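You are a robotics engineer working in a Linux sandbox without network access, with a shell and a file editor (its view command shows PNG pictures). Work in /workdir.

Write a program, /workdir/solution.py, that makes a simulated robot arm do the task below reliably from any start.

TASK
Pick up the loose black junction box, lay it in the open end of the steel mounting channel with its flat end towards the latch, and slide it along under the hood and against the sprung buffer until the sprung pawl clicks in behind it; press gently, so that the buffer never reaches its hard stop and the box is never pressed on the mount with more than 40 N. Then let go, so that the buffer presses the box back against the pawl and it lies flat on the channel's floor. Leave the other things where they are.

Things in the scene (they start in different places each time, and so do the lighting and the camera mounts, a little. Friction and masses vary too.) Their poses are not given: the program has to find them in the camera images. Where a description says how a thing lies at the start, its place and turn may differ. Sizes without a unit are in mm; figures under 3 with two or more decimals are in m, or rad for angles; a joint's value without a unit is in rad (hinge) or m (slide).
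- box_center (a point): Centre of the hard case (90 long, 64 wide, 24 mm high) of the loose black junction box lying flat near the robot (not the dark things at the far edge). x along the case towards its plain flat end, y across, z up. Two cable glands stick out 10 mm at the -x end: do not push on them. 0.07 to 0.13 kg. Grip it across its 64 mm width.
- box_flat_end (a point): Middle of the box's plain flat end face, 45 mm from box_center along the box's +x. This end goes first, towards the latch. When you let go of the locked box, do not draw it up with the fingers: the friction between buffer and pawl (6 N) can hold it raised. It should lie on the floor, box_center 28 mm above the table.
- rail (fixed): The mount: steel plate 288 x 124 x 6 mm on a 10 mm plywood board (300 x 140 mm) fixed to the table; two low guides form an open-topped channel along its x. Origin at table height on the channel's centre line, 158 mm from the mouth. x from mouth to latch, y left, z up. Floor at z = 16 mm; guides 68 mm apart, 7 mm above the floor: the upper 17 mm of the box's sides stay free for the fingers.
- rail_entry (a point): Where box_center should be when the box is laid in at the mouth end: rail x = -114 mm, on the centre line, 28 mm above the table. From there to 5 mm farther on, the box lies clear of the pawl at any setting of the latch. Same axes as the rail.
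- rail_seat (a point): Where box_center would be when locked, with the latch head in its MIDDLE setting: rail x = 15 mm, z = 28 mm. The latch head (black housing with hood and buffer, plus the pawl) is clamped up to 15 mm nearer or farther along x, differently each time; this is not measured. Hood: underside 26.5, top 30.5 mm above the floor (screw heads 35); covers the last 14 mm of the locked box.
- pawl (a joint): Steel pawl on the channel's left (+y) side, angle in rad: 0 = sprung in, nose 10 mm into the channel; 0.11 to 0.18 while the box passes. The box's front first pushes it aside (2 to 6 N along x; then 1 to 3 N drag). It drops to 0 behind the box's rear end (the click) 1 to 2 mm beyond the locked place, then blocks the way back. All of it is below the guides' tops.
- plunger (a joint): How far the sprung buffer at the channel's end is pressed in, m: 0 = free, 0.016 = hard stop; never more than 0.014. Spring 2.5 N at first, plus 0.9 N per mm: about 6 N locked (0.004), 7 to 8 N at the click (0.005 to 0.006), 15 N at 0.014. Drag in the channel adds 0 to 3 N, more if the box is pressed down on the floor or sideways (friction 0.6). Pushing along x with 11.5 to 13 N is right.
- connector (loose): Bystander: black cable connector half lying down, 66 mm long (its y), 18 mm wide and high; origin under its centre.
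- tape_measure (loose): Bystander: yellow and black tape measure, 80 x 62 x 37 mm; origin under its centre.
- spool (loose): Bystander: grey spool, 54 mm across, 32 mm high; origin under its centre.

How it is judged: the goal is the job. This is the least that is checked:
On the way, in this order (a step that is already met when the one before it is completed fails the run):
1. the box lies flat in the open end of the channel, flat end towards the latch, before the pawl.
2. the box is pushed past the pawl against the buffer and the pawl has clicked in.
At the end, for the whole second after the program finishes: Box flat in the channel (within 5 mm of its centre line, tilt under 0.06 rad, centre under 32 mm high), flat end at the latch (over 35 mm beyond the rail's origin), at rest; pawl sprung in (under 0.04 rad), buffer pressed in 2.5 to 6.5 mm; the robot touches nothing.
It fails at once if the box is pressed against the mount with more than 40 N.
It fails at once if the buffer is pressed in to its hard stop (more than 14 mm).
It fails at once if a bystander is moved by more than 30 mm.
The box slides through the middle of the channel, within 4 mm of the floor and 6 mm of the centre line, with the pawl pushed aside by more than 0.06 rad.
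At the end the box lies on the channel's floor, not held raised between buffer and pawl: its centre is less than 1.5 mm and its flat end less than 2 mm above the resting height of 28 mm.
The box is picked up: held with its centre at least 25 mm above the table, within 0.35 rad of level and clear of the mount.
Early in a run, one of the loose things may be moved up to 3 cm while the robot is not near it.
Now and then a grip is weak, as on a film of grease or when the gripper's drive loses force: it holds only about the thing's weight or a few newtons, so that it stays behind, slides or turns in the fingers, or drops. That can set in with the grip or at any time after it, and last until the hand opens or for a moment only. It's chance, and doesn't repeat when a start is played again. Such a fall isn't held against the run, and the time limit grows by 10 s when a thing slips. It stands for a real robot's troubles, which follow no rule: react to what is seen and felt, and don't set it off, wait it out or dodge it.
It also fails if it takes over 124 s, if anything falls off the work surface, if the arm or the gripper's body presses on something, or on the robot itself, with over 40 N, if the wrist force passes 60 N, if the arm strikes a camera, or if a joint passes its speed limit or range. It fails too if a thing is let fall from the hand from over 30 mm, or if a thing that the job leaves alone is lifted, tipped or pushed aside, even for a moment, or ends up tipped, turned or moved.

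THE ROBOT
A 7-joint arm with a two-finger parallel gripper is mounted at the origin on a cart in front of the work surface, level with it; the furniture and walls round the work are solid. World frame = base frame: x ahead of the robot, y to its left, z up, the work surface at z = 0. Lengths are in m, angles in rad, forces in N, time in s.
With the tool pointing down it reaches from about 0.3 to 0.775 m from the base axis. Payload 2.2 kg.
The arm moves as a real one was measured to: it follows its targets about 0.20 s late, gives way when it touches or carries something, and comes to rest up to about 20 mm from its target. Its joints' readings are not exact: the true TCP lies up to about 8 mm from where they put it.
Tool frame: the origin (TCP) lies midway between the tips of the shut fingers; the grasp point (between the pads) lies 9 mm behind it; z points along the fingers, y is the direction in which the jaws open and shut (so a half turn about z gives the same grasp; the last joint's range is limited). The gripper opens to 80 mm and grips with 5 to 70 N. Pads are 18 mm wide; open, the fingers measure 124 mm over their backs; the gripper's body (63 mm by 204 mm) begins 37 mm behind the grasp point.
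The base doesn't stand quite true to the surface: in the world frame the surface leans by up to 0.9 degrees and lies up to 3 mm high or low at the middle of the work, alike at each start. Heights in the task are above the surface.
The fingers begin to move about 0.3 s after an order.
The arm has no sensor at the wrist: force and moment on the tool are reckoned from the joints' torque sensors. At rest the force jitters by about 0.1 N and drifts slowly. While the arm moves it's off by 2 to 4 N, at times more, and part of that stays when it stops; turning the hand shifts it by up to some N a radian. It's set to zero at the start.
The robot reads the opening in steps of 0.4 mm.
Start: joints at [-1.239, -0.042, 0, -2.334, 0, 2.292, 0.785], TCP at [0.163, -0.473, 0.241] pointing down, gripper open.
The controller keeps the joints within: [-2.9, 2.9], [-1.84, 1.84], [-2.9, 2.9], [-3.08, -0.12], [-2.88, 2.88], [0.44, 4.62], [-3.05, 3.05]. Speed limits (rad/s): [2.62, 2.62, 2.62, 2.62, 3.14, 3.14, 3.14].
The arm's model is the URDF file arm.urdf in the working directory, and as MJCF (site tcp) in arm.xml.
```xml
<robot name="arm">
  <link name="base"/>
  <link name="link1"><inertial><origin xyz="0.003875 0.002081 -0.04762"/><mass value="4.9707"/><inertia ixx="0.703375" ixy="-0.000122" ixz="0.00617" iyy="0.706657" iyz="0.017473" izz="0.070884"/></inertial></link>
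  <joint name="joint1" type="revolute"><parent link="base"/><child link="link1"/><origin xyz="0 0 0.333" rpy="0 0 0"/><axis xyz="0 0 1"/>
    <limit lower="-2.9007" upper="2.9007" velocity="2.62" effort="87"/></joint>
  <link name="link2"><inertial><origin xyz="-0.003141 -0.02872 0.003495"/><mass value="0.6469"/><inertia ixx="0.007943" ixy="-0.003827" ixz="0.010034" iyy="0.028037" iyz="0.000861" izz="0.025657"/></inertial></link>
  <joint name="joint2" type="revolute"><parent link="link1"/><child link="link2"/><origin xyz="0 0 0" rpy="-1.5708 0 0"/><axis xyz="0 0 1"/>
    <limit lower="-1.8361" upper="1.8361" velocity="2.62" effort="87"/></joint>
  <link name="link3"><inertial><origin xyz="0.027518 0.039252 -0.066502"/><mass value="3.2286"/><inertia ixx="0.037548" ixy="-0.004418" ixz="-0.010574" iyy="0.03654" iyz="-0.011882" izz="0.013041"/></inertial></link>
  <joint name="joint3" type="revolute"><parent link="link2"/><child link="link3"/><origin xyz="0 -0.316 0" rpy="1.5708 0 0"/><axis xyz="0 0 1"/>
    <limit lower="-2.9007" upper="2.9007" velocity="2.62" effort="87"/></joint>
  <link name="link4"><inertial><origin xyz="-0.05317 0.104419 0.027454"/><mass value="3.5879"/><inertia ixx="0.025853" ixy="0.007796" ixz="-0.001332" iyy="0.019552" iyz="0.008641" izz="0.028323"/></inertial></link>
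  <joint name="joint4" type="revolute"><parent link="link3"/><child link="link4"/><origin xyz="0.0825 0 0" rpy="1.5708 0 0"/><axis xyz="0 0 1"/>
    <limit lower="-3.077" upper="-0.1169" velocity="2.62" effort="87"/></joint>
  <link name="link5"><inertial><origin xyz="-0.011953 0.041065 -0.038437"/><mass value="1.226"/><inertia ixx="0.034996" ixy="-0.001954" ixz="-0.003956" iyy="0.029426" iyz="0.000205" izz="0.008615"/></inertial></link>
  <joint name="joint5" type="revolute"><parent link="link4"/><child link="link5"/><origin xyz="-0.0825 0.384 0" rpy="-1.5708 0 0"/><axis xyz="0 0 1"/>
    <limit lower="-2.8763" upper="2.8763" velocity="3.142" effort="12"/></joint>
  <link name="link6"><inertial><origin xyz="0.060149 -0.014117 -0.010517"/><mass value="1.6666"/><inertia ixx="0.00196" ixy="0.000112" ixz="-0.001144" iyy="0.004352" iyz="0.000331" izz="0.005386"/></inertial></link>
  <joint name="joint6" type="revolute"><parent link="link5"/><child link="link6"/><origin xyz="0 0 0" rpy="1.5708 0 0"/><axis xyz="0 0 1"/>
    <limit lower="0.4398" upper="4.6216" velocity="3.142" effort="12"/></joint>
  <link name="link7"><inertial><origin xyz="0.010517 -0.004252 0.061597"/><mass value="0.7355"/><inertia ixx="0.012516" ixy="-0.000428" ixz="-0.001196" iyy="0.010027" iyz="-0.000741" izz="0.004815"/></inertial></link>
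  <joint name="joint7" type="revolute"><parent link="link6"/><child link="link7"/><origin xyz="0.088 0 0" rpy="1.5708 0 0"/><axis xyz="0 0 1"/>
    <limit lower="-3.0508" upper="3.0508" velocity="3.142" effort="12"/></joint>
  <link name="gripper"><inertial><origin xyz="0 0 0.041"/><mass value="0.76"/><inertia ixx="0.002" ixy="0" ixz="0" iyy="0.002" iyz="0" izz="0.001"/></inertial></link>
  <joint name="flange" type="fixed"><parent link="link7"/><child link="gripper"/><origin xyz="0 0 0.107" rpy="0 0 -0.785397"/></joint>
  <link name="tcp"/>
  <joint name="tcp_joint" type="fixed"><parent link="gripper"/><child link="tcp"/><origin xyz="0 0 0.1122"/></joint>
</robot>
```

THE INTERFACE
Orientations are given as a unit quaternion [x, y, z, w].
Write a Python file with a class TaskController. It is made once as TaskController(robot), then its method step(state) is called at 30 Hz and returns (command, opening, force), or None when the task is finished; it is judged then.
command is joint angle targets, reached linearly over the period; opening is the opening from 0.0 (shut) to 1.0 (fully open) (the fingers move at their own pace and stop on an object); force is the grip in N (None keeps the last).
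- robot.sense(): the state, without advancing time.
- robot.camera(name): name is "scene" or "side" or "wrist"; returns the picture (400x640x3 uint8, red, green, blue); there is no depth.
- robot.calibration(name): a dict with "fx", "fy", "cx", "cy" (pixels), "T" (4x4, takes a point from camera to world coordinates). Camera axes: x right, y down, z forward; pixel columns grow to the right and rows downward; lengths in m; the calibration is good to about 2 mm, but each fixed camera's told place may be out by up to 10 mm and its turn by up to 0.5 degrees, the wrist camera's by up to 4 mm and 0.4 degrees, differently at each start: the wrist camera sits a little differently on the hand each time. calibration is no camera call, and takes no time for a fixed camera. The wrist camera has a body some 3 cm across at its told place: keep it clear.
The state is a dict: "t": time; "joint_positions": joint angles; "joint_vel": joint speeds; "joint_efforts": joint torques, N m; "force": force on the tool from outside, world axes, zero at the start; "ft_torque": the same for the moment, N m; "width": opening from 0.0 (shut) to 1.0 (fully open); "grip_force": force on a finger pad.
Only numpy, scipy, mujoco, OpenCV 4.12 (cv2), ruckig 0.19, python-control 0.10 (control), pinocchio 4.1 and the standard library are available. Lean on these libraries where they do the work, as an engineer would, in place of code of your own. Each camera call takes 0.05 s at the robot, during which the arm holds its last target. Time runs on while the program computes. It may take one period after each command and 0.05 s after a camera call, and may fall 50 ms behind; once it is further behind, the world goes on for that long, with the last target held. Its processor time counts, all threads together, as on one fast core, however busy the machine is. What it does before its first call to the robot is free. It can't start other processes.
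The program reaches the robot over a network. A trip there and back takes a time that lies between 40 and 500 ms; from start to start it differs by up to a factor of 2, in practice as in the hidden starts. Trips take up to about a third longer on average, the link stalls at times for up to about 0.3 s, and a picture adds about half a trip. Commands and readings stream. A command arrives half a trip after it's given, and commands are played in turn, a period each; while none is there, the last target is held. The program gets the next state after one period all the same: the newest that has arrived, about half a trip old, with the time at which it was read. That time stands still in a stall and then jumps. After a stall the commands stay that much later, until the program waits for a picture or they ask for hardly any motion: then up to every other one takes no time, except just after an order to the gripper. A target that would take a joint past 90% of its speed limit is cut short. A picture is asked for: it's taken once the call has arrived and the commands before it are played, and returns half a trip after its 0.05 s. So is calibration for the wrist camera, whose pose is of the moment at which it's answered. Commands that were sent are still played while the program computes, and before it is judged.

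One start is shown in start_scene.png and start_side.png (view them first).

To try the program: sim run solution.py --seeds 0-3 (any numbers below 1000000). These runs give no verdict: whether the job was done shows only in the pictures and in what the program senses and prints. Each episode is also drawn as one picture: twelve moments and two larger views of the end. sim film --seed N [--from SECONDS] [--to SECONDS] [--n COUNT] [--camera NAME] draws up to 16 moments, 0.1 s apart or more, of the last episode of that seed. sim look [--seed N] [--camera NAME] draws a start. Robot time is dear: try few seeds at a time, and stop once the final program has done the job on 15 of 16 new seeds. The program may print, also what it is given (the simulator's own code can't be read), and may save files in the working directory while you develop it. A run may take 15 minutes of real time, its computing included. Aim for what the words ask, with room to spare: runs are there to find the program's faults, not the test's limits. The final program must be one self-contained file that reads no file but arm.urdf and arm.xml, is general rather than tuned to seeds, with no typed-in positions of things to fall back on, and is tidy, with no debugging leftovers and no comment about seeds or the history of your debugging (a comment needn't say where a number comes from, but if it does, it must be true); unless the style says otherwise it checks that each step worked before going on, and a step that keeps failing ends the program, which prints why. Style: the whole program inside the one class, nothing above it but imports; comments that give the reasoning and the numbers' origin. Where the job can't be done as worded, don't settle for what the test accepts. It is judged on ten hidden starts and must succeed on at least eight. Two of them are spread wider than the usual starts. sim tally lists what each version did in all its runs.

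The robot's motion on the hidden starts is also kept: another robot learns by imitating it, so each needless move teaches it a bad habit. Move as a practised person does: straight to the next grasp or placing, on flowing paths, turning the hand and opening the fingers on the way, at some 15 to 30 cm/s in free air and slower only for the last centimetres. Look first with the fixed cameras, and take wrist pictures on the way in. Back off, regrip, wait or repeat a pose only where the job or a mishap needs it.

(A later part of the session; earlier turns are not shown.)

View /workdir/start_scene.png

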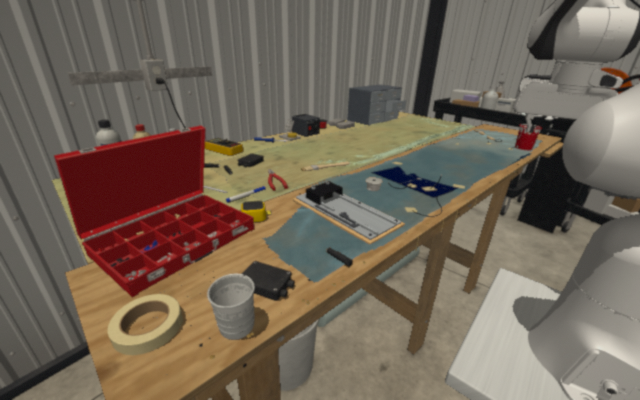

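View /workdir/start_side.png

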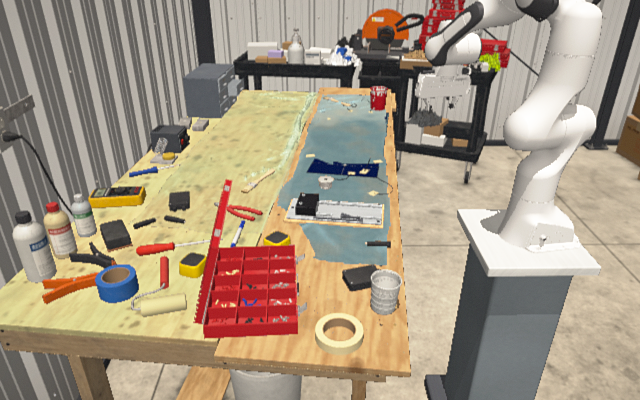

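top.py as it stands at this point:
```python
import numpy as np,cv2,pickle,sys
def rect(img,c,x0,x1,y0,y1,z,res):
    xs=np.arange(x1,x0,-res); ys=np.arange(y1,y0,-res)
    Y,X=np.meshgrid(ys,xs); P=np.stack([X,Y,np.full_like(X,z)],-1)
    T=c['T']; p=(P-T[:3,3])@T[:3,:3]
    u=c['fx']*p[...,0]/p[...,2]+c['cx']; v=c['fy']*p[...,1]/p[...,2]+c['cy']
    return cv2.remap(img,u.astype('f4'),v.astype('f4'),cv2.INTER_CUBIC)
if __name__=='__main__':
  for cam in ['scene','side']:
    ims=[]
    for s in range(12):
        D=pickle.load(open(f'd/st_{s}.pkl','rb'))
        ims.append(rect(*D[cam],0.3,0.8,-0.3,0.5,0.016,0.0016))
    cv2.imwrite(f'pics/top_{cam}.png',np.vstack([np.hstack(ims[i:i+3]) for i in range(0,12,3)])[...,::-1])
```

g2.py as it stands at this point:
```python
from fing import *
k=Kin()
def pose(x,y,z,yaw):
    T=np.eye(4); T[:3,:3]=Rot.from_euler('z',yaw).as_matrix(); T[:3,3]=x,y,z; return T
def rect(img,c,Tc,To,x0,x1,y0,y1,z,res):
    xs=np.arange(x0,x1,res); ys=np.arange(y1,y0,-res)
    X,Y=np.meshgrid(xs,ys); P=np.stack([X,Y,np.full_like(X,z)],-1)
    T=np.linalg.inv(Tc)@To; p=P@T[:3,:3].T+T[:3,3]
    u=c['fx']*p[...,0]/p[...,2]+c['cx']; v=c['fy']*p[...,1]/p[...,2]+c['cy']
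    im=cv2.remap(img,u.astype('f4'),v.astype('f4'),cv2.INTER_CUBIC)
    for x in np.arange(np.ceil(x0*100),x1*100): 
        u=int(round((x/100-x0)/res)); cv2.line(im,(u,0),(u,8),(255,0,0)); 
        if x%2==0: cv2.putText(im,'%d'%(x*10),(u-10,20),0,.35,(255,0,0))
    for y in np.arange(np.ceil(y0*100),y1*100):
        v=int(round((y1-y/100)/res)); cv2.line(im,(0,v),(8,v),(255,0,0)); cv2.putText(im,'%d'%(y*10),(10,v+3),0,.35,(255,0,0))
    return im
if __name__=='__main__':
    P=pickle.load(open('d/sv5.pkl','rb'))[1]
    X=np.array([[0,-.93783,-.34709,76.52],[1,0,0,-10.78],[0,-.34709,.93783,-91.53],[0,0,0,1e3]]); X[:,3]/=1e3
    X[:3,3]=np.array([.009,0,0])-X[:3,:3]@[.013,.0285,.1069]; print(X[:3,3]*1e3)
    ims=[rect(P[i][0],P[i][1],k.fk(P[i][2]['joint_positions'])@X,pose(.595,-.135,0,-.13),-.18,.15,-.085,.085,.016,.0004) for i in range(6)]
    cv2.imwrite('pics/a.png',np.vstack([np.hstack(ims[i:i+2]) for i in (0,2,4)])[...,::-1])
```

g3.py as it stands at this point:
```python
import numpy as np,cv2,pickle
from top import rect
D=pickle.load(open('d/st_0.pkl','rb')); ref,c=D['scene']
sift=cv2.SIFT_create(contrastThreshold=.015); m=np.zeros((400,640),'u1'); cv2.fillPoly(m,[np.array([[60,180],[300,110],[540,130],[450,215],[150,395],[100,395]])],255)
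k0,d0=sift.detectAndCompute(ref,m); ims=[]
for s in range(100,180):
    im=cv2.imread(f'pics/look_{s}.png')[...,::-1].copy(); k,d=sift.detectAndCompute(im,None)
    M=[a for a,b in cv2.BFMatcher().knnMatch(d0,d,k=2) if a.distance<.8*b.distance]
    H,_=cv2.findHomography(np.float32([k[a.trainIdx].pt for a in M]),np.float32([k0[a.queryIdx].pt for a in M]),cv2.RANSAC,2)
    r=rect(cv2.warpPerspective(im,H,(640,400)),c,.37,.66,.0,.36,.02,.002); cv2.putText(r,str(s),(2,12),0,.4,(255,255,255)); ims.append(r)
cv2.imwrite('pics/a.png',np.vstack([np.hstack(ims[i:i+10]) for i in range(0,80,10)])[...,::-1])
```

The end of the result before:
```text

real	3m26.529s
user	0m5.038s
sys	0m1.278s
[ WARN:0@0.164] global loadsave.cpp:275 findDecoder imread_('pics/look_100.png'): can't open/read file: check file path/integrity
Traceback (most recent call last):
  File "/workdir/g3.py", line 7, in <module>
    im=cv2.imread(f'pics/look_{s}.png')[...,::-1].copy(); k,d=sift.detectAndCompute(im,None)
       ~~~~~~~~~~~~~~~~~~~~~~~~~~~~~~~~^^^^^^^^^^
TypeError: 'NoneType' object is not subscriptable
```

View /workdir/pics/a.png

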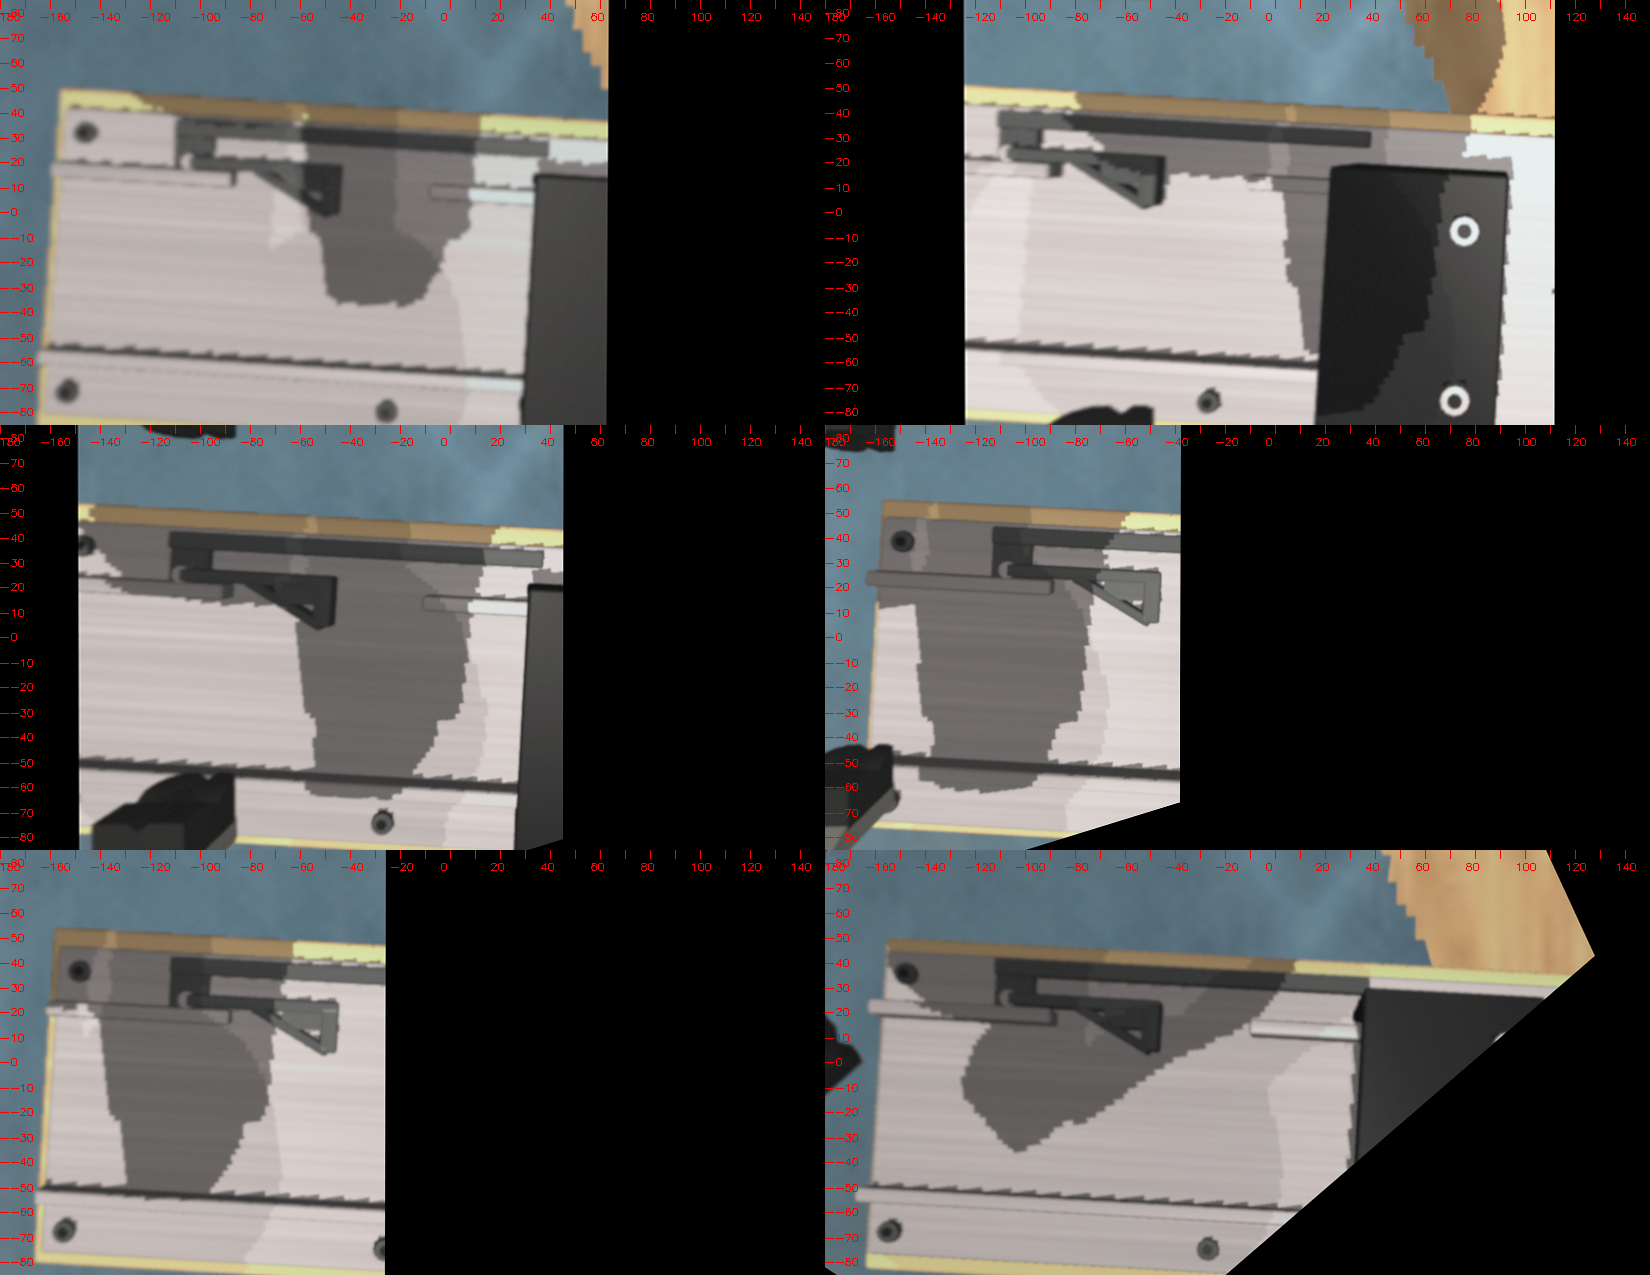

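```bash
cd /workdir; ls pics | grep look | wc -l; mkdir -p looks; mv pics/look_* looks/; rm looks/look_1.png looks/look_2.png; sed -i "s/for s in range(100,180):/import glob\nfor s,fn in enumerate(sorted(glob.glob('looks\/*'))[:80]):/; s/f'pics\/look_{s}.png'/fn/; s/^cv2.imwrite/ims+=[ims[0]*0]*(80-len(ims))\ncv2.imwrite/" g3.py; python g3.py
```

View /workdir/pics/a.png

```text
82
```

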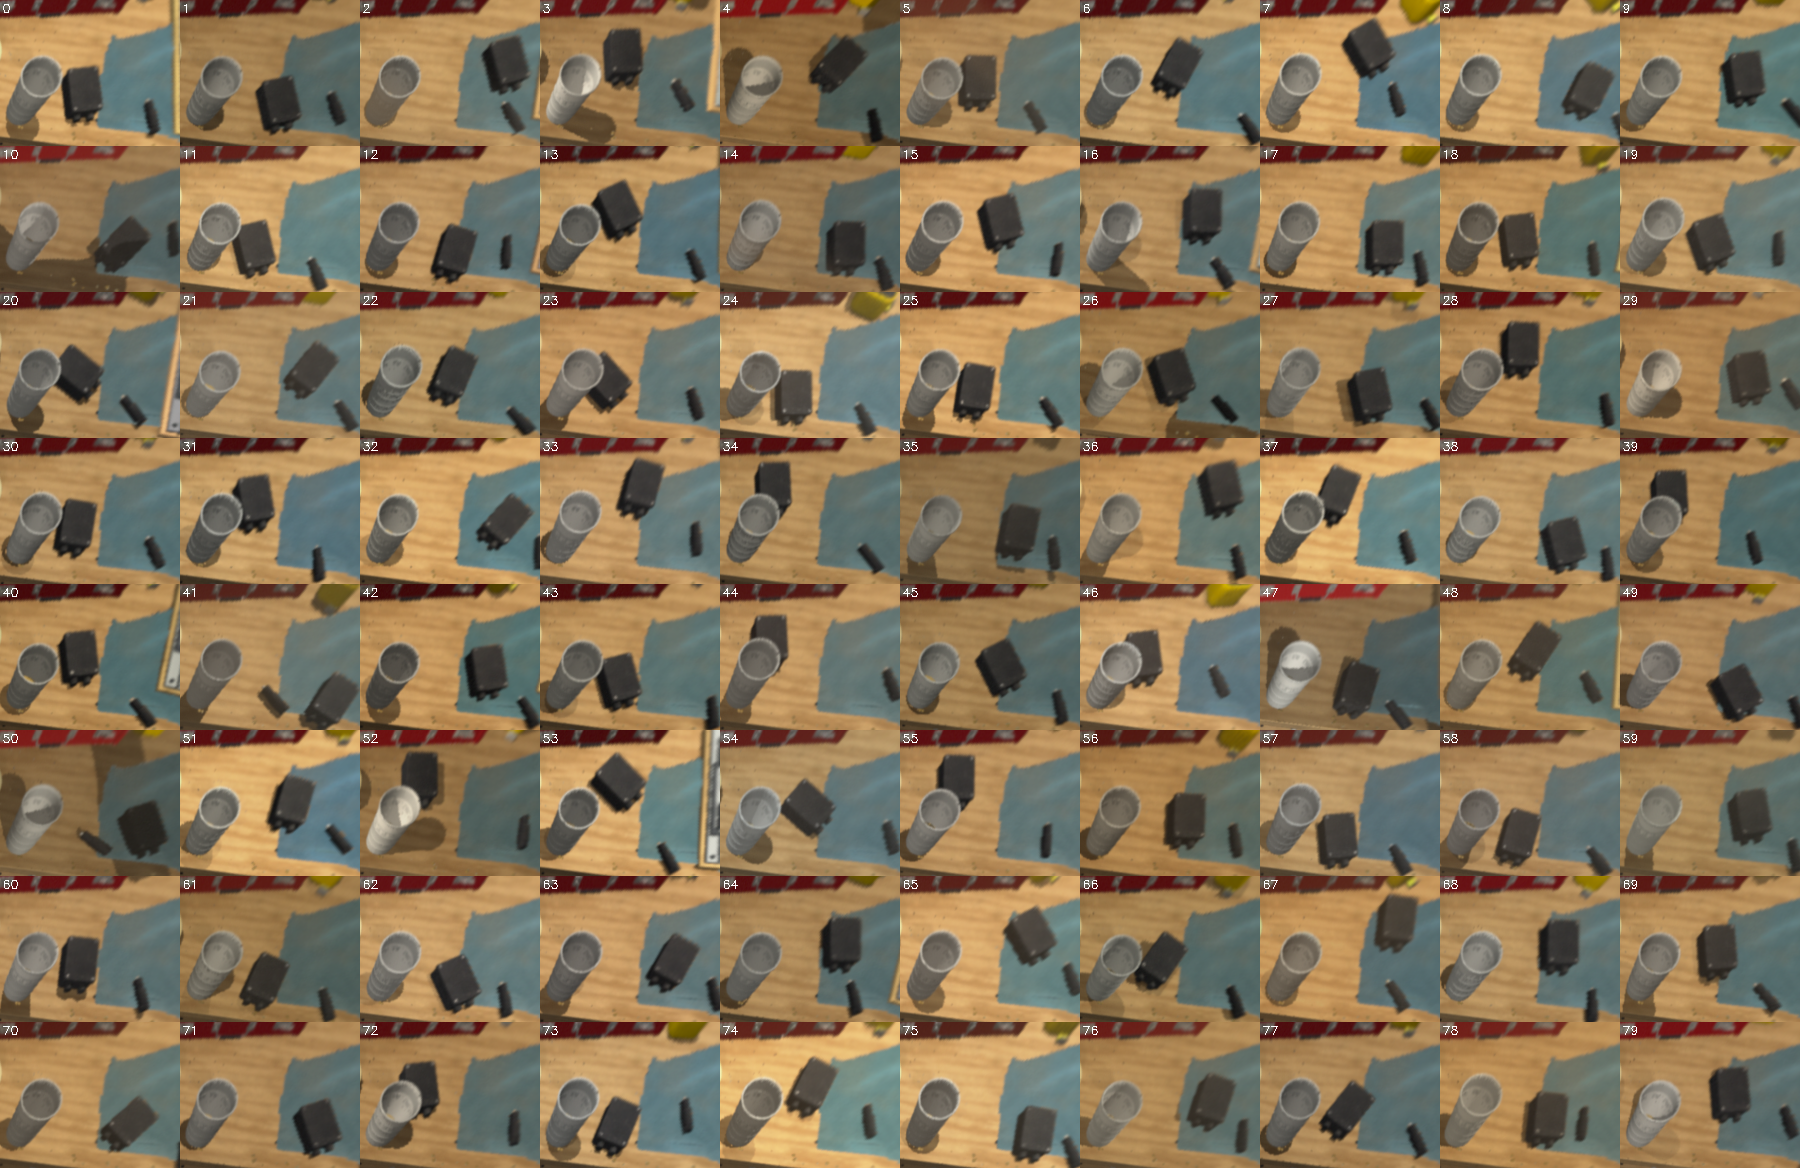

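```bash
cd /workdir; cat > c1.py <<'E'
import numpy as np,cv2,pickle,glob,time
from top import rect
res=.004
xs=np.arange(.28,.86,res); ys=np.arange(-.6,.6,res)
def plan(img,c,z):
    X,Y=np.meshgrid(xs,ys); P=np.stack([X,Y,np.full_like(X,z)],-1); T=c['T']; p=(P-T[:3,3])@T[:3,:3]
    u=c['fx']*p[...,0]/p[...,2]+c['cx']; v=c['fy']*p[...,1]/p[...,2]+c['cy']
    return cv2.remap(img,u.astype('f4'),v.astype('f4'),cv2.INTER_LINEAR,borderMode=cv2.BORDER_REPLICATE).astype('f4')
def kern(parts,yaw,r):
    a=np.arange(-r,r+1)*res; X,Y=np.meshgrid(a,a); x=X*np.cos(yaw)+Y*np.sin(yaw); y=Y*np.cos(yaw)-X*np.sin(yaw)
    return sum(w*m/m.sum() for w,m in parts(x,abs(y))).astype('f4')
def boxp(x,y):
    x=abs(x); return [(1,(x<.045)&(y<.032)),(-.6,(x<.075)&(y<.068)&((x>.056)|(y>.048)))]
BY=np.radians(np.arange(-90,90,7.5)); BK=[kern(boxp,a,26) for a in BY]
def black(im):
    hi,lo=im.max(2),im.min(2); b=np.log(hi+2*(hi-lo)+10); return np.clip(np.median(b)-b,0,1.3)
if __name__=='__main__':
  D=pickle.load(open('d/st_0.pkl','rb')); ref,c=D['scene']
  sift=cv2.SIFT_create(contrastThreshold=.015); m=np.zeros((400,640),'u1'); cv2.fillPoly(m,[np.array([[60,180],[300,110],[540,130],[450,215],[150,395],[100,395]])],255)
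  k0,d0=sift.detectAndCompute(ref,m); out=[]; W=[]
  for s,fn in enumerate(sorted(glob.glob('looks/*'))):
    im=cv2.imread(fn)[...,::-1].copy(); k,d=sift.detectAndCompute(im,None)
    M=[a for a,b in cv2.BFMatcher().knnMatch(d0,d,k=2) if a.distance<.8*b.distance]
    H,_=cv2.findHomography(np.float32([k[a.trainIdx].pt for a in M]),np.float32([k0[a.queryIdx].pt for a in M]),cv2.RANSAC,2)
    w=cv2.warpPerspective(im,H,(640,400)); W.append(w); b=black(plan(w,c,.012))
    S=np.array([cv2.filter2D(b,-1,k) for k in BK]); S[:,ys<0]=0; S[:,:,(xs<.41)|(xs>.62)]=0
    a,j,i=np.unravel_index(S.argmax(),S.shape); r=np.array([.443-xs[i],.318-ys[j]]); y=BY[a]
    xc,L=1e3*(r[0]*np.cos(y)+r[1]*np.sin(y)),1e3*(r[1]*np.cos(y)-r[0]*np.sin(y))
    cl=lambda g:np.hypot(max(abs(xc-g)-31.5,0),max(L-102,0))-36
    if cl(-5)<6: print(s,xs[i].round(3),ys[j].round(3),np.degrees(y).round(),'xc,L',xc.round(),L.round(),[int(cl(g)) for g in (-32,-5,8,35)])
  pickle.dump((W,c),open('d/looks.pkl','wb'))
E
python c1.py
```

```text
0 0.476 0.196 0.0 xc,L -33.0 122.0 [-16, -16, -13, 5]
10 0.412 0.476 38.0 xc,L -72.0 -144.0 [-27, 0, 12, 39]
13 0.536 0.204 22.0 xc,L -42.0 141.0 [2, 3, 7, 24]
19 0.468 0.544 -22.0 xc,L 63.0 -218.0 [27, 0, -12, -36]
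20 0.5 0.2 45.0 xc,L 43.0 124.0 [12, -8, -13, -14]
25 0.468 0.208 -7.0 xc,L -39.0 106.0 [-32, -31, -19, 6]
30 0.484 0.208 -15.0 xc,L -68.0 96.0 [-31, -4, 8, 35]
31 0.536 0.208 15.0 xc,L -61.0 130.0 [-7, 1, 11, 34]
35 0.412 0.48 38.0 xc,L -74.0 -147.0 [-25, 1, 14, 41]
37 0.48 0.596 0.0 xc,L -37.0 -278.0 [-36, -35, -22, 4]
40 0.516 0.2 0.0 xc,L -73.0 118.0 [-17, 3, 16, 42]
43 0.468 0.2 0.0 xc,L -25.0 118.0 [-20, -20, -19, -3]
46 0.412 0.48 38.0 xc,L -74.0 -147.0 [-25, 1, 14, 41]
56 0.496 0.596 0.0 xc,L -53.0 -278.0 [-36, -19, -6, 20]
60 0.488 0.2 -7.0 xc,L -60.0 111.0 [-26, -10, 1, 28]
73 0.456 0.204 -22.0 xc,L -56.0 100.0 [-36, -16, -3, 23]
78 0.468 0.596 0.0 xc,L -25.0 -278.0 [-36, -36, -34, -7]
```

```bash
cd /workdir; sed -i 's/S\[:,ys<0\]=0;/S[:,(ys<0)|(ys>.29)]=0;/; s/if cl(-5)<6/if cl(-5)<8/' c1.py; python c1.py
```

```text
0 0.476 0.196 0.0 xc,L -33.0 122.0 [-16, -16, -13, 5]
5 0.5 0.204 0.0 xc,L -57.0 114.0 [-24, -12, 0, 25]
11 0.46 0.212 15.0 xc,L 11.0 107.0 [-23, -31, -31, -31]
12 0.452 0.168 -15.0 xc,L -48.0 143.0 [4, 6, 11, 29]
13 0.536 0.204 22.0 xc,L -42.0 141.0 [2, 3, 7, 24]
18 0.476 0.2 0.0 xc,L -33.0 118.0 [-20, -20, -17, 3]
19 0.468 0.176 15.0 xc,L 13.0 144.0 [7, 5, 5, 5]
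20 0.5 0.2 45.0 xc,L 43.0 124.0 [12, -8, -13, -14]
24 0.456 0.212 0.0 xc,L -13.0 106.0 [-32, -32, -32, -19]
25 0.468 0.208 -7.0 xc,L -39.0 106.0 [-32, -31, -19, 6]
30 0.484 0.208 -15.0 xc,L -68.0 96.0 [-31, -4, 8, 35]
31 0.536 0.208 15.0 xc,L -61.0 130.0 [-7, 1, 11, 34]
40 0.516 0.2 0.0 xc,L -73.0 118.0 [-17, 3, 16, 42]
43 0.468 0.2 0.0 xc,L -25.0 118.0 [-20, -20, -19, -3]
46 0.52 0.224 0.0 xc,L -77.0 94.0 [-22, 4, 17, 44]
57 0.444 0.204 0.0 xc,L -1.0 114.0 [-24, -24, -24, -23]
58 0.452 0.2 -15.0 xc,L -39.0 112.0 [-26, -25, -17, 7]
60 0.488 0.2 -7.0 xc,L -60.0 111.0 [-26, -10, 1, 28]
61 0.452 0.188 -30.0 xc,L -73.0 108.0 [-24, 0, 13, 40]
72 0.54 0.228 30.0 xc,L -39.0 126.0 [-11, -11, -7, 13]
73 0.456 0.204 -22.0 xc,L -56.0 100.0 [-36, -16, -3, 23]
```

```bash
cd /workdir; cat > g4.py <<'E'
from g2 import *
from scipy.optimize import least_squares
X=np.array([[0,-.93783,-.34709,76.52],[1,0,0,-10.78],[0,-.34709,.93783,-91.53],[0,0,0,1e3]]); X[:,3]/=1e3
def mount(im):
    p=pos(im)*.932e-3+[.00075,0,0]; Y=X.copy(); Y[:3,3]=np.array([.009,0,0])-X[:3,:3]@p; return Y
f,cx,cy=382.0014,317.7115,201.8147
def proj(T,P):
    p=P@T[:3,:3].T+T[:3,3]; return p[...,:2]/p[...,2:]*f+[cx,cy]
def samp(ch,uv): return mc(ch,[uv[...,1],uv[...,0]],order=1,cval=np.nan)
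def upd(T,x):
    D=np.eye(4); D[:3,:3]=Rot.from_rotvec(x[3:]).as_matrix(); D[:3,3]=x[:3]; return T@D
def fit(im,T):
    I=im.astype('f4'); warm=I[...,0]-I[...,2]; lg=np.log(I.mean(2)+5)
    for w in (.005,.003,.0015):
        cam=np.linalg.inv(T)[:3,3]; U=[];P=[];kind=[]
        for n,(y,zs,sg) in enumerate([(.062,(.01,.016),1),(-.062,(.01,.016),-1),(.07,(0,.01),-1),(-.07,(0,.01),1)]):
            z=zs[1] if abs(y)>cam[1]*np.sign(y) else zs[0]
            for x in np.arange(-.15,.02,.008):
                o=np.arange(-w,w,.0001); p=np.stack(np.broadcast_arrays(x+np.linspace(-.003,.003,7)[:,None],y+o,z),-1); uv=proj(T,p)
                if uv[...,1].max()>295: continue
                g=samp(warm,uv).mean(0)
                if np.isnan(g).any(): continue
                from scipy.ndimage import gaussian_filter1d as gf
                d=gf(g,4,order=1,mode='nearest')*sg; i=d.argmax()
                if d[i]<.5: continue
                U.append(proj(T,np.array([x,y+o[i],z]))); P.append([x,y,z]); kind.append(n)
        U=np.array(U);P=np.array(P);kind=np.array(kind); S=[];SU=[]
        for s in [(-.148,.052,.02),(-.148,-.052,.02),(-.02,-.052,.02)]:
            o=np.arange(-.012,.012,.0002); p=np.stack(np.broadcast_arrays(s[0]+o[:,None],s[1]+o,s[2]),-1); uv=proj(T,p); g=samp(lg,uv)
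            if np.isnan(g[25:-25,25:-25]).any() or uv[60,60,1]>298: continue
            g=np.nan_to_num(g,nan=np.nanmean(g)); r=gf(gf(g,6,0),6,1)-gf(gf(g,14,0),14,1); m=int(max(w,.003)/.0002); r=r[60-m:60+m,60-m:60+m]; i,j=np.unravel_index(r.argmin(),r.shape)
            S.append(s); SU.append(uv[60-m+i,60-m+j])
        S=np.array(S);SU=np.array(SU)
        def res(x):
            A=upd(T,x); a=proj(A,P); t=proj(A,P+[.01,0,0])-a; t/=np.linalg.norm(t,axis=1)[:,None]
            return np.r_[(U-a)[:,0]*t[:,1]-(U-a)[:,1]*t[:,0],(proj(A,S)-SU).ravel(),x[:3]/.05,x[3:]/.1]
        r=least_squares(res,np.zeros(6),loss='soft_l1',f_scale=.5,x_scale=[.001]*3+[.01]*3); T=upd(T,r.x)
    print('  edge med',[round(float(np.median(r.fun[:len(kind)][kind==n])),2) for n in range(4)],'rms',np.median(abs(r.fun)).round(2),'screws',r.fun[len(kind):-6])
    return T
if __name__=='__main__':
    P=pickle.load(open('d/sv5.pkl','rb'))[1]; Y=mount(pickle.load(open('d/st_5.pkl','rb'))['wrist'][0]); ims=[]
    for i in range(6):
        Tc=k.fk(P[i][2]['joint_positions'])@Y; W=upd(pose(.595,-.135,0,-.13),np.array([-.004,-.024 if i else -.028,0,0,0,-.06]))
        W=Tc@fit(P[i][0],np.linalg.inv(Tc)@W); print(i,(W@[-.112,0,.016,1])[:3]*1e3,Rot.from_matrix(W[:3,:3]).as_euler('xyz')*1e3,'cam',(np.linalg.inv(W)@Tc)[:3,3]*1e3)
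        ims.append(rect(P[i][0],P[i][1],Tc,W,-.17,.11,-.075,.075,[.0465,.0465,.023,.023,.016,.023][i],.00033))
    cv2.imwrite('pics/a.png',np.vstack([np.hstack(ims[i:i+2]) for i in (0,2,4)])[...,::-1])
E
python g4.py
```

View /workdir/pics/a.png

```text
  edge med [-0.0, 0.01, -0.06, -0.01] rms 0.01 screws [ 0.02 -0.32 -0.02  0.23 -0.25  0.01]
0 [ 478.81 -142.05   12.24] [ -27.51   -3.26 -190.88] cam [ 19.25  52.5  339.47]
  edge med [0.04, 0.0, -0.03, 0.12] rms 0.03 screws [-0.29 -0.07]
1 [ 477.63 -138.61   11.23] [ -27.07   -4.16 -186.05] cam [ 91.19  55.23 210.47]
  edge med [0.1, -0.17, -0.2, 0.19] rms 0.15 screws [0.1  0.03]
2 [ 477.56 -136.9    12.33] [ -15.79   -4.76 -184.5 ] cam [ 30.27  56.41 173.86]
Traceback (most recent call last):
  File "/workdir/g4.py", line 44, in <module>
    W=Tc@fit(P[i][0],np.linalg.inv(Tc)@W); print(i,(W@[-.112,0,.016,1])[:3]*1e3,Rot.from_matrix(W[:3,:3]).as_euler('xyz')*1e3,'cam',(np.linalg.inv(W)@Tc)[:3,3]*1e3)
         ~~~^^^^^^^^^^^^^^^^^^^^^^^^^^^^^
  File "/workdir/g4.py", line 37, in fit
    r=least_squares(res,np.zeros(6),loss='soft_l1',f_scale=.5,x_scale=[.001]*3+[.01]*3); T=upd(T,r.x)
  File "/workdir/g4.py", line 36, in res
    return np.r_[(U-a)[:,0]*t[:,1]-(U-a)[:,1]*t[:,0],(proj(A,S)-SU).ravel(),x[:3]/.05,x[3:]/.1]
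                                                      ~~~~^^^^^
  File "/workdir/g4.py", line 8, in proj
    p=P@T[:3,:3].T+T[:3,3]; return p[...,:2]/p[...,2:]*f+[cx,cy]
      ~^~~~~~~~~~~
ValueError: matmul: Input operand 1 has a mismatch in its core dimension 0, with gufunc signature (n?,k),(k,m?)->(n?,m?) (size 3 is different from 0)
```

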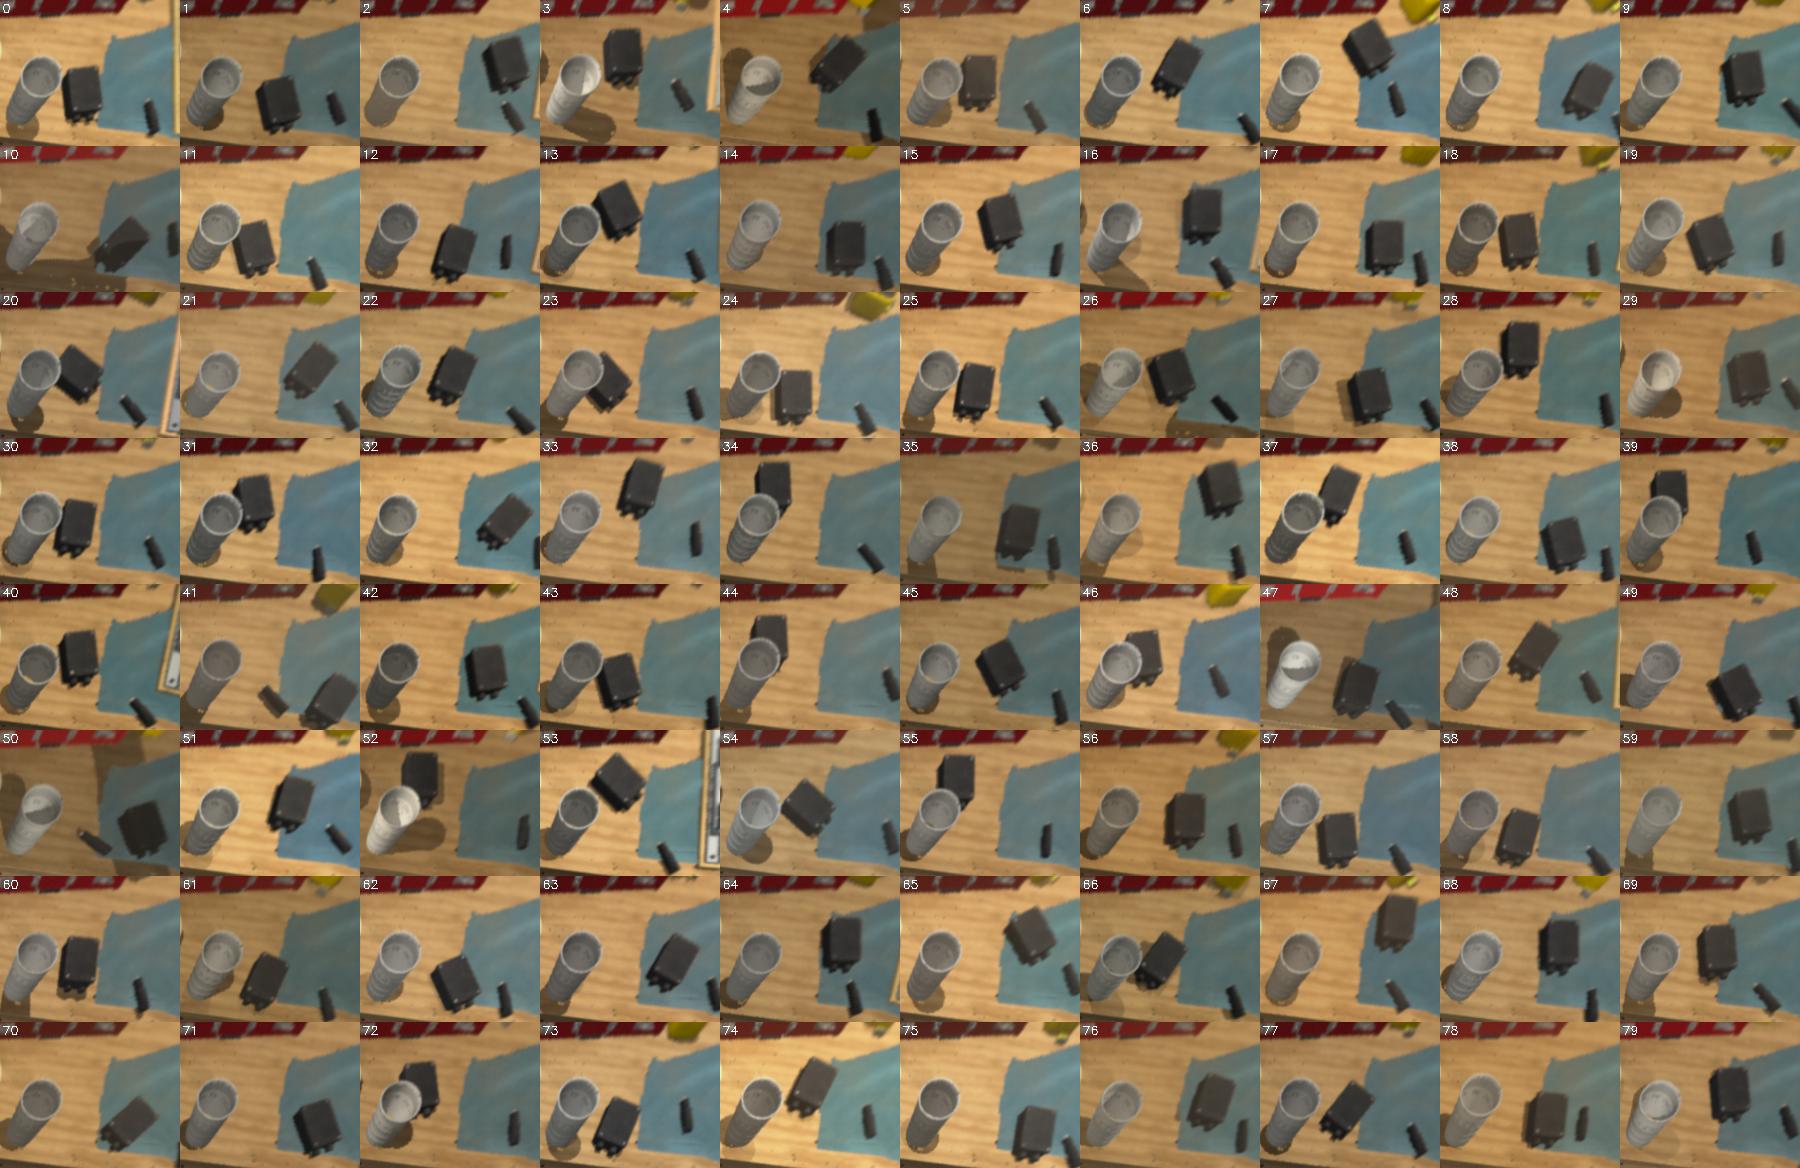

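```bash
cd /workdir; sed -i 's/S=np.array(S);SU=np.array(SU)/S=np.reshape(S,(-1,3));SU=np.reshape(SU,(-1,2))/' g4.py; cat >> g4.py <<'E'
    ims=[]
    for i in (6,7,8):
        Tc=k.fk(P[i][2]['joint_positions'])@Y
        ims.append(rect(P[i][0],P[i][1],Tc,pose(.462,.183,0,-.37),-.07,.07,-.055,.055,.027,.00025))
    cv2.imwrite('pics/b.png',(255*(np.hstack(ims)[...,::-1]/255.)**.6).astype('u1'))
    P=pickle.load(open('d/sv7.pkl','rb'))[1]; Y=mount(pickle.load(open('d/st_7.pkl','rb'))['wrist'][0]);Tc=k.fk(P[0][2]['joint_positions'])@Y
    cv2.imwrite('pics/c.png',rect(P[0][0],P[0][1],Tc,pose(.595,-.1,0,-.19),-.17,.11,-.085,.085,.016,.0004))
E
rm pics/[abc].png; python g4.py
```

View /workdir/pics/a.png

View /workdir/pics/b.png

```text
  edge med [-0.0, 0.01, -0.06, -0.01] rms 0.01 screws [ 0.02 -0.32 -0.02  0.23 -0.25  0.01]
0 [ 478.81 -142.05   12.24] [ -27.51   -3.26 -190.88] cam [ 19.25  52.5  339.47]
  edge med [0.04, 0.0, -0.03, 0.12] rms 0.03 screws [-0.29 -0.07]
1 [ 477.63 -138.61   11.23] [ -27.07   -4.16 -186.05] cam [ 91.19  55.23 210.47]
  edge med [0.1, -0.17, -0.2, 0.19] rms 0.15 screws [0.1  0.03]
2 [ 477.56 -136.9    12.33] [ -15.79   -4.76 -184.5 ] cam [ 30.27  56.41 173.86]
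  edge med [0.22, -0.15, -0.05, 0.17] rms 0.1 screws []
3 [ 477.09 -134.97   12.98] [ -15.29   -8.84 -181.57] cam [-49.01  50.95 153.68]
  edge med [0.01, -0.02, -0.01, -0.02] rms 0.03 screws [ 0.02  0.   -0.33 -0.07]
4 [ 478.02 -137.18   13.09] [ -15.23   -6.56 -183.34] cam [-50.47  51.97 226.04]
  edge med [-0.02, -0.01, 0.02, 0.02] rms 0.02 screws [-0.29 -0.18 -0.15  0.64]
5 [ 477.23 -137.52   11.92] [ -14.96   -5.02 -185.14] cam [  9.87  -8.69 209.  ]
```

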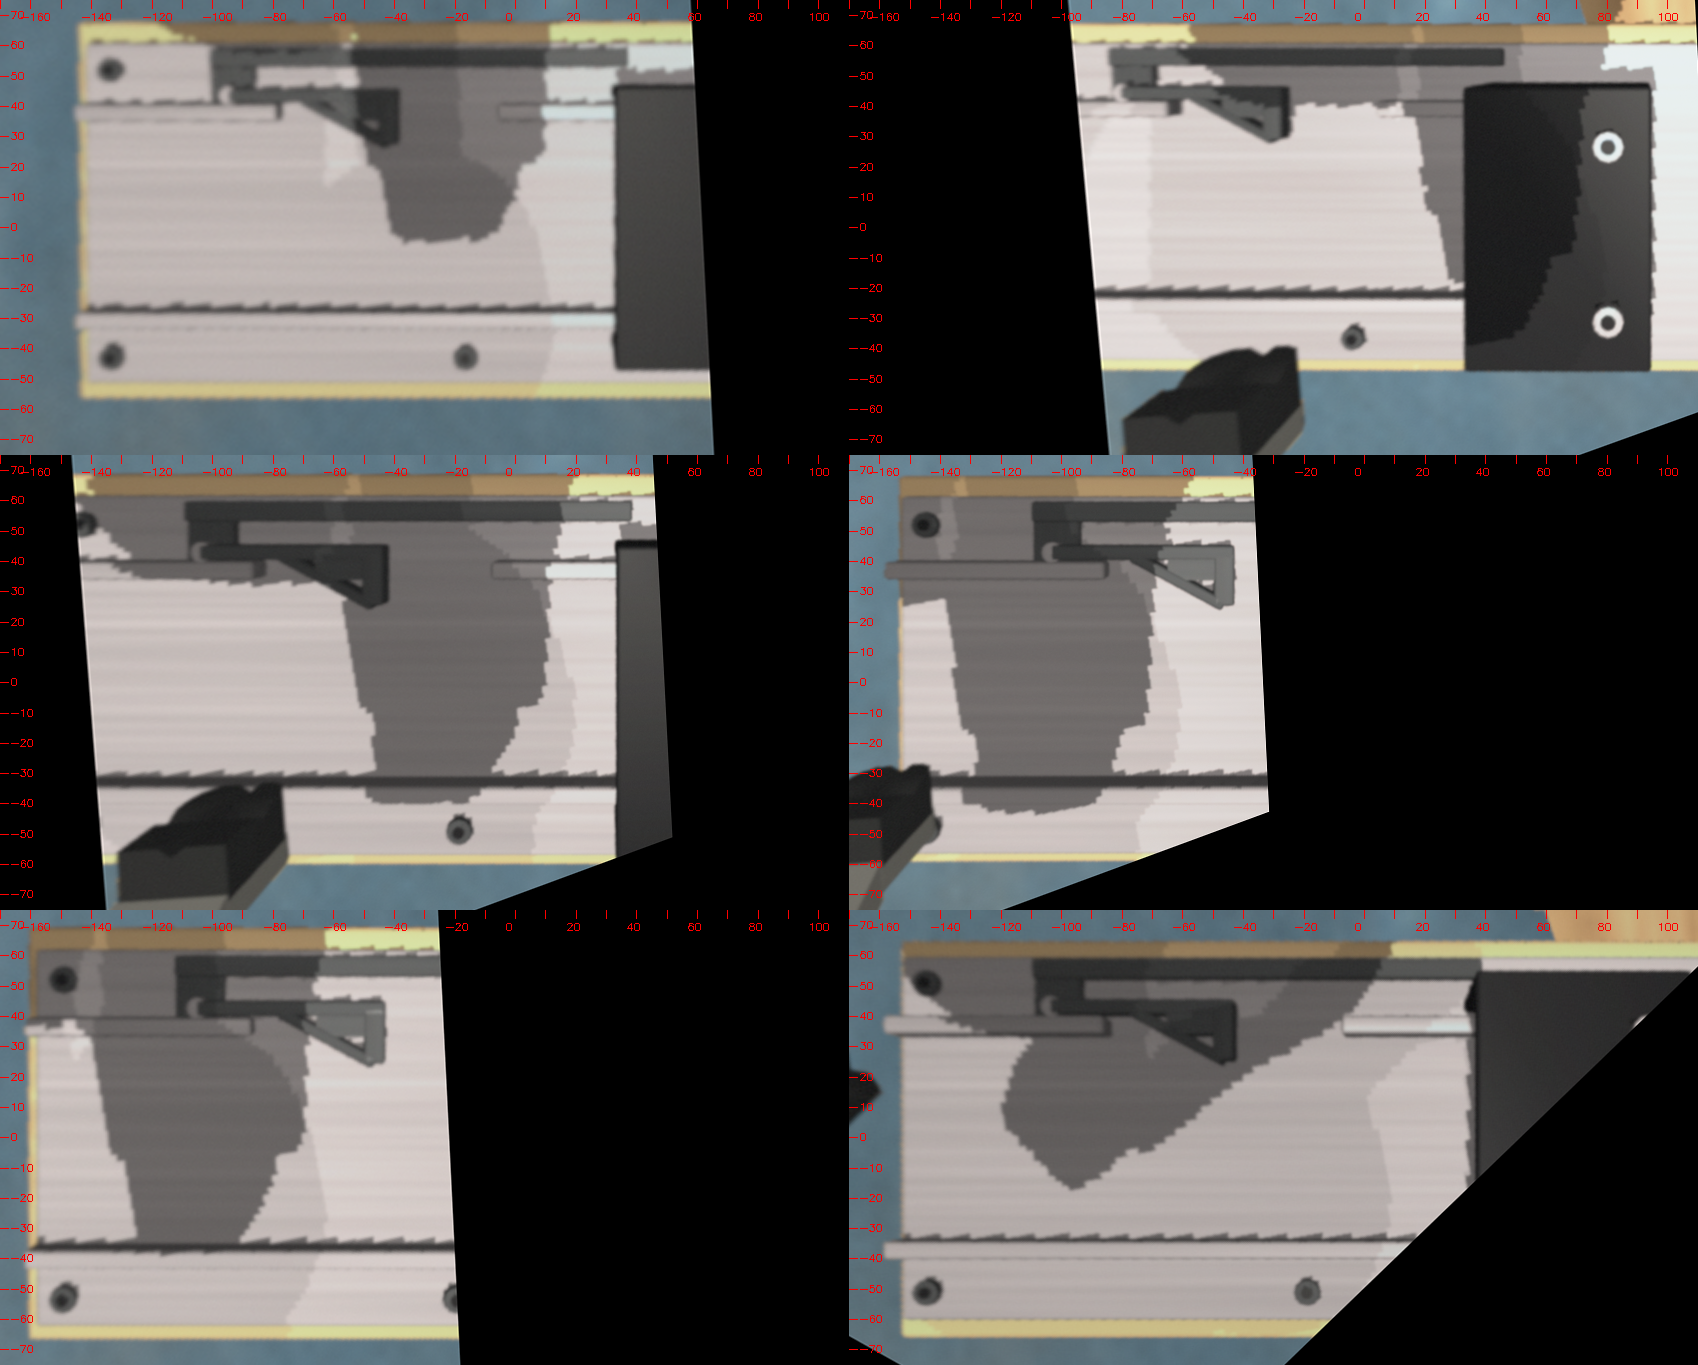

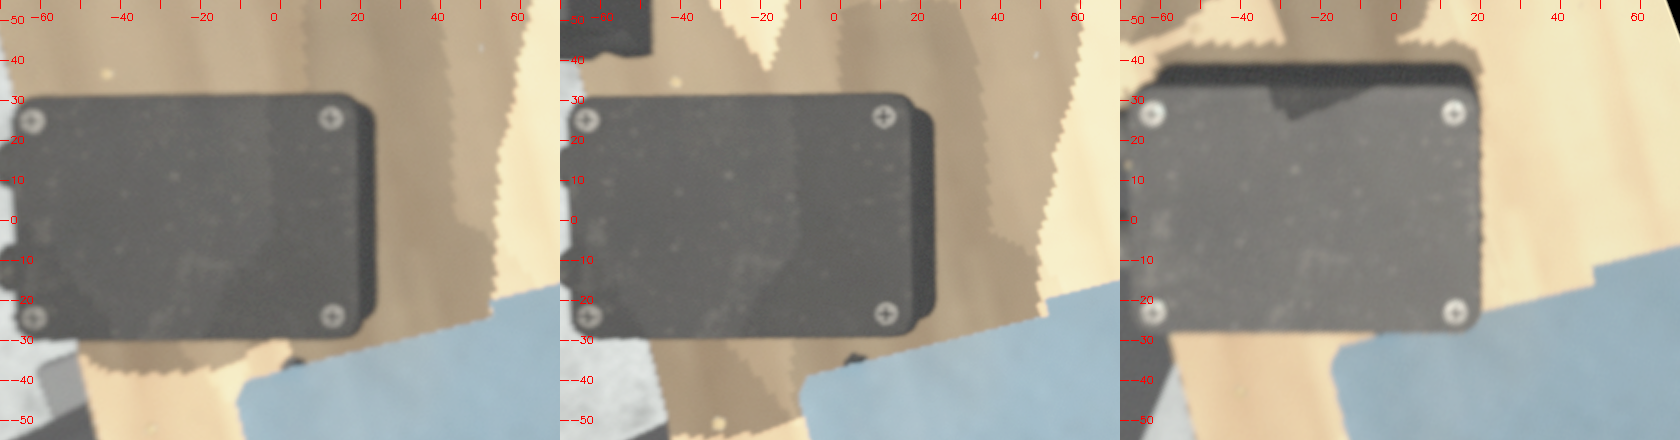

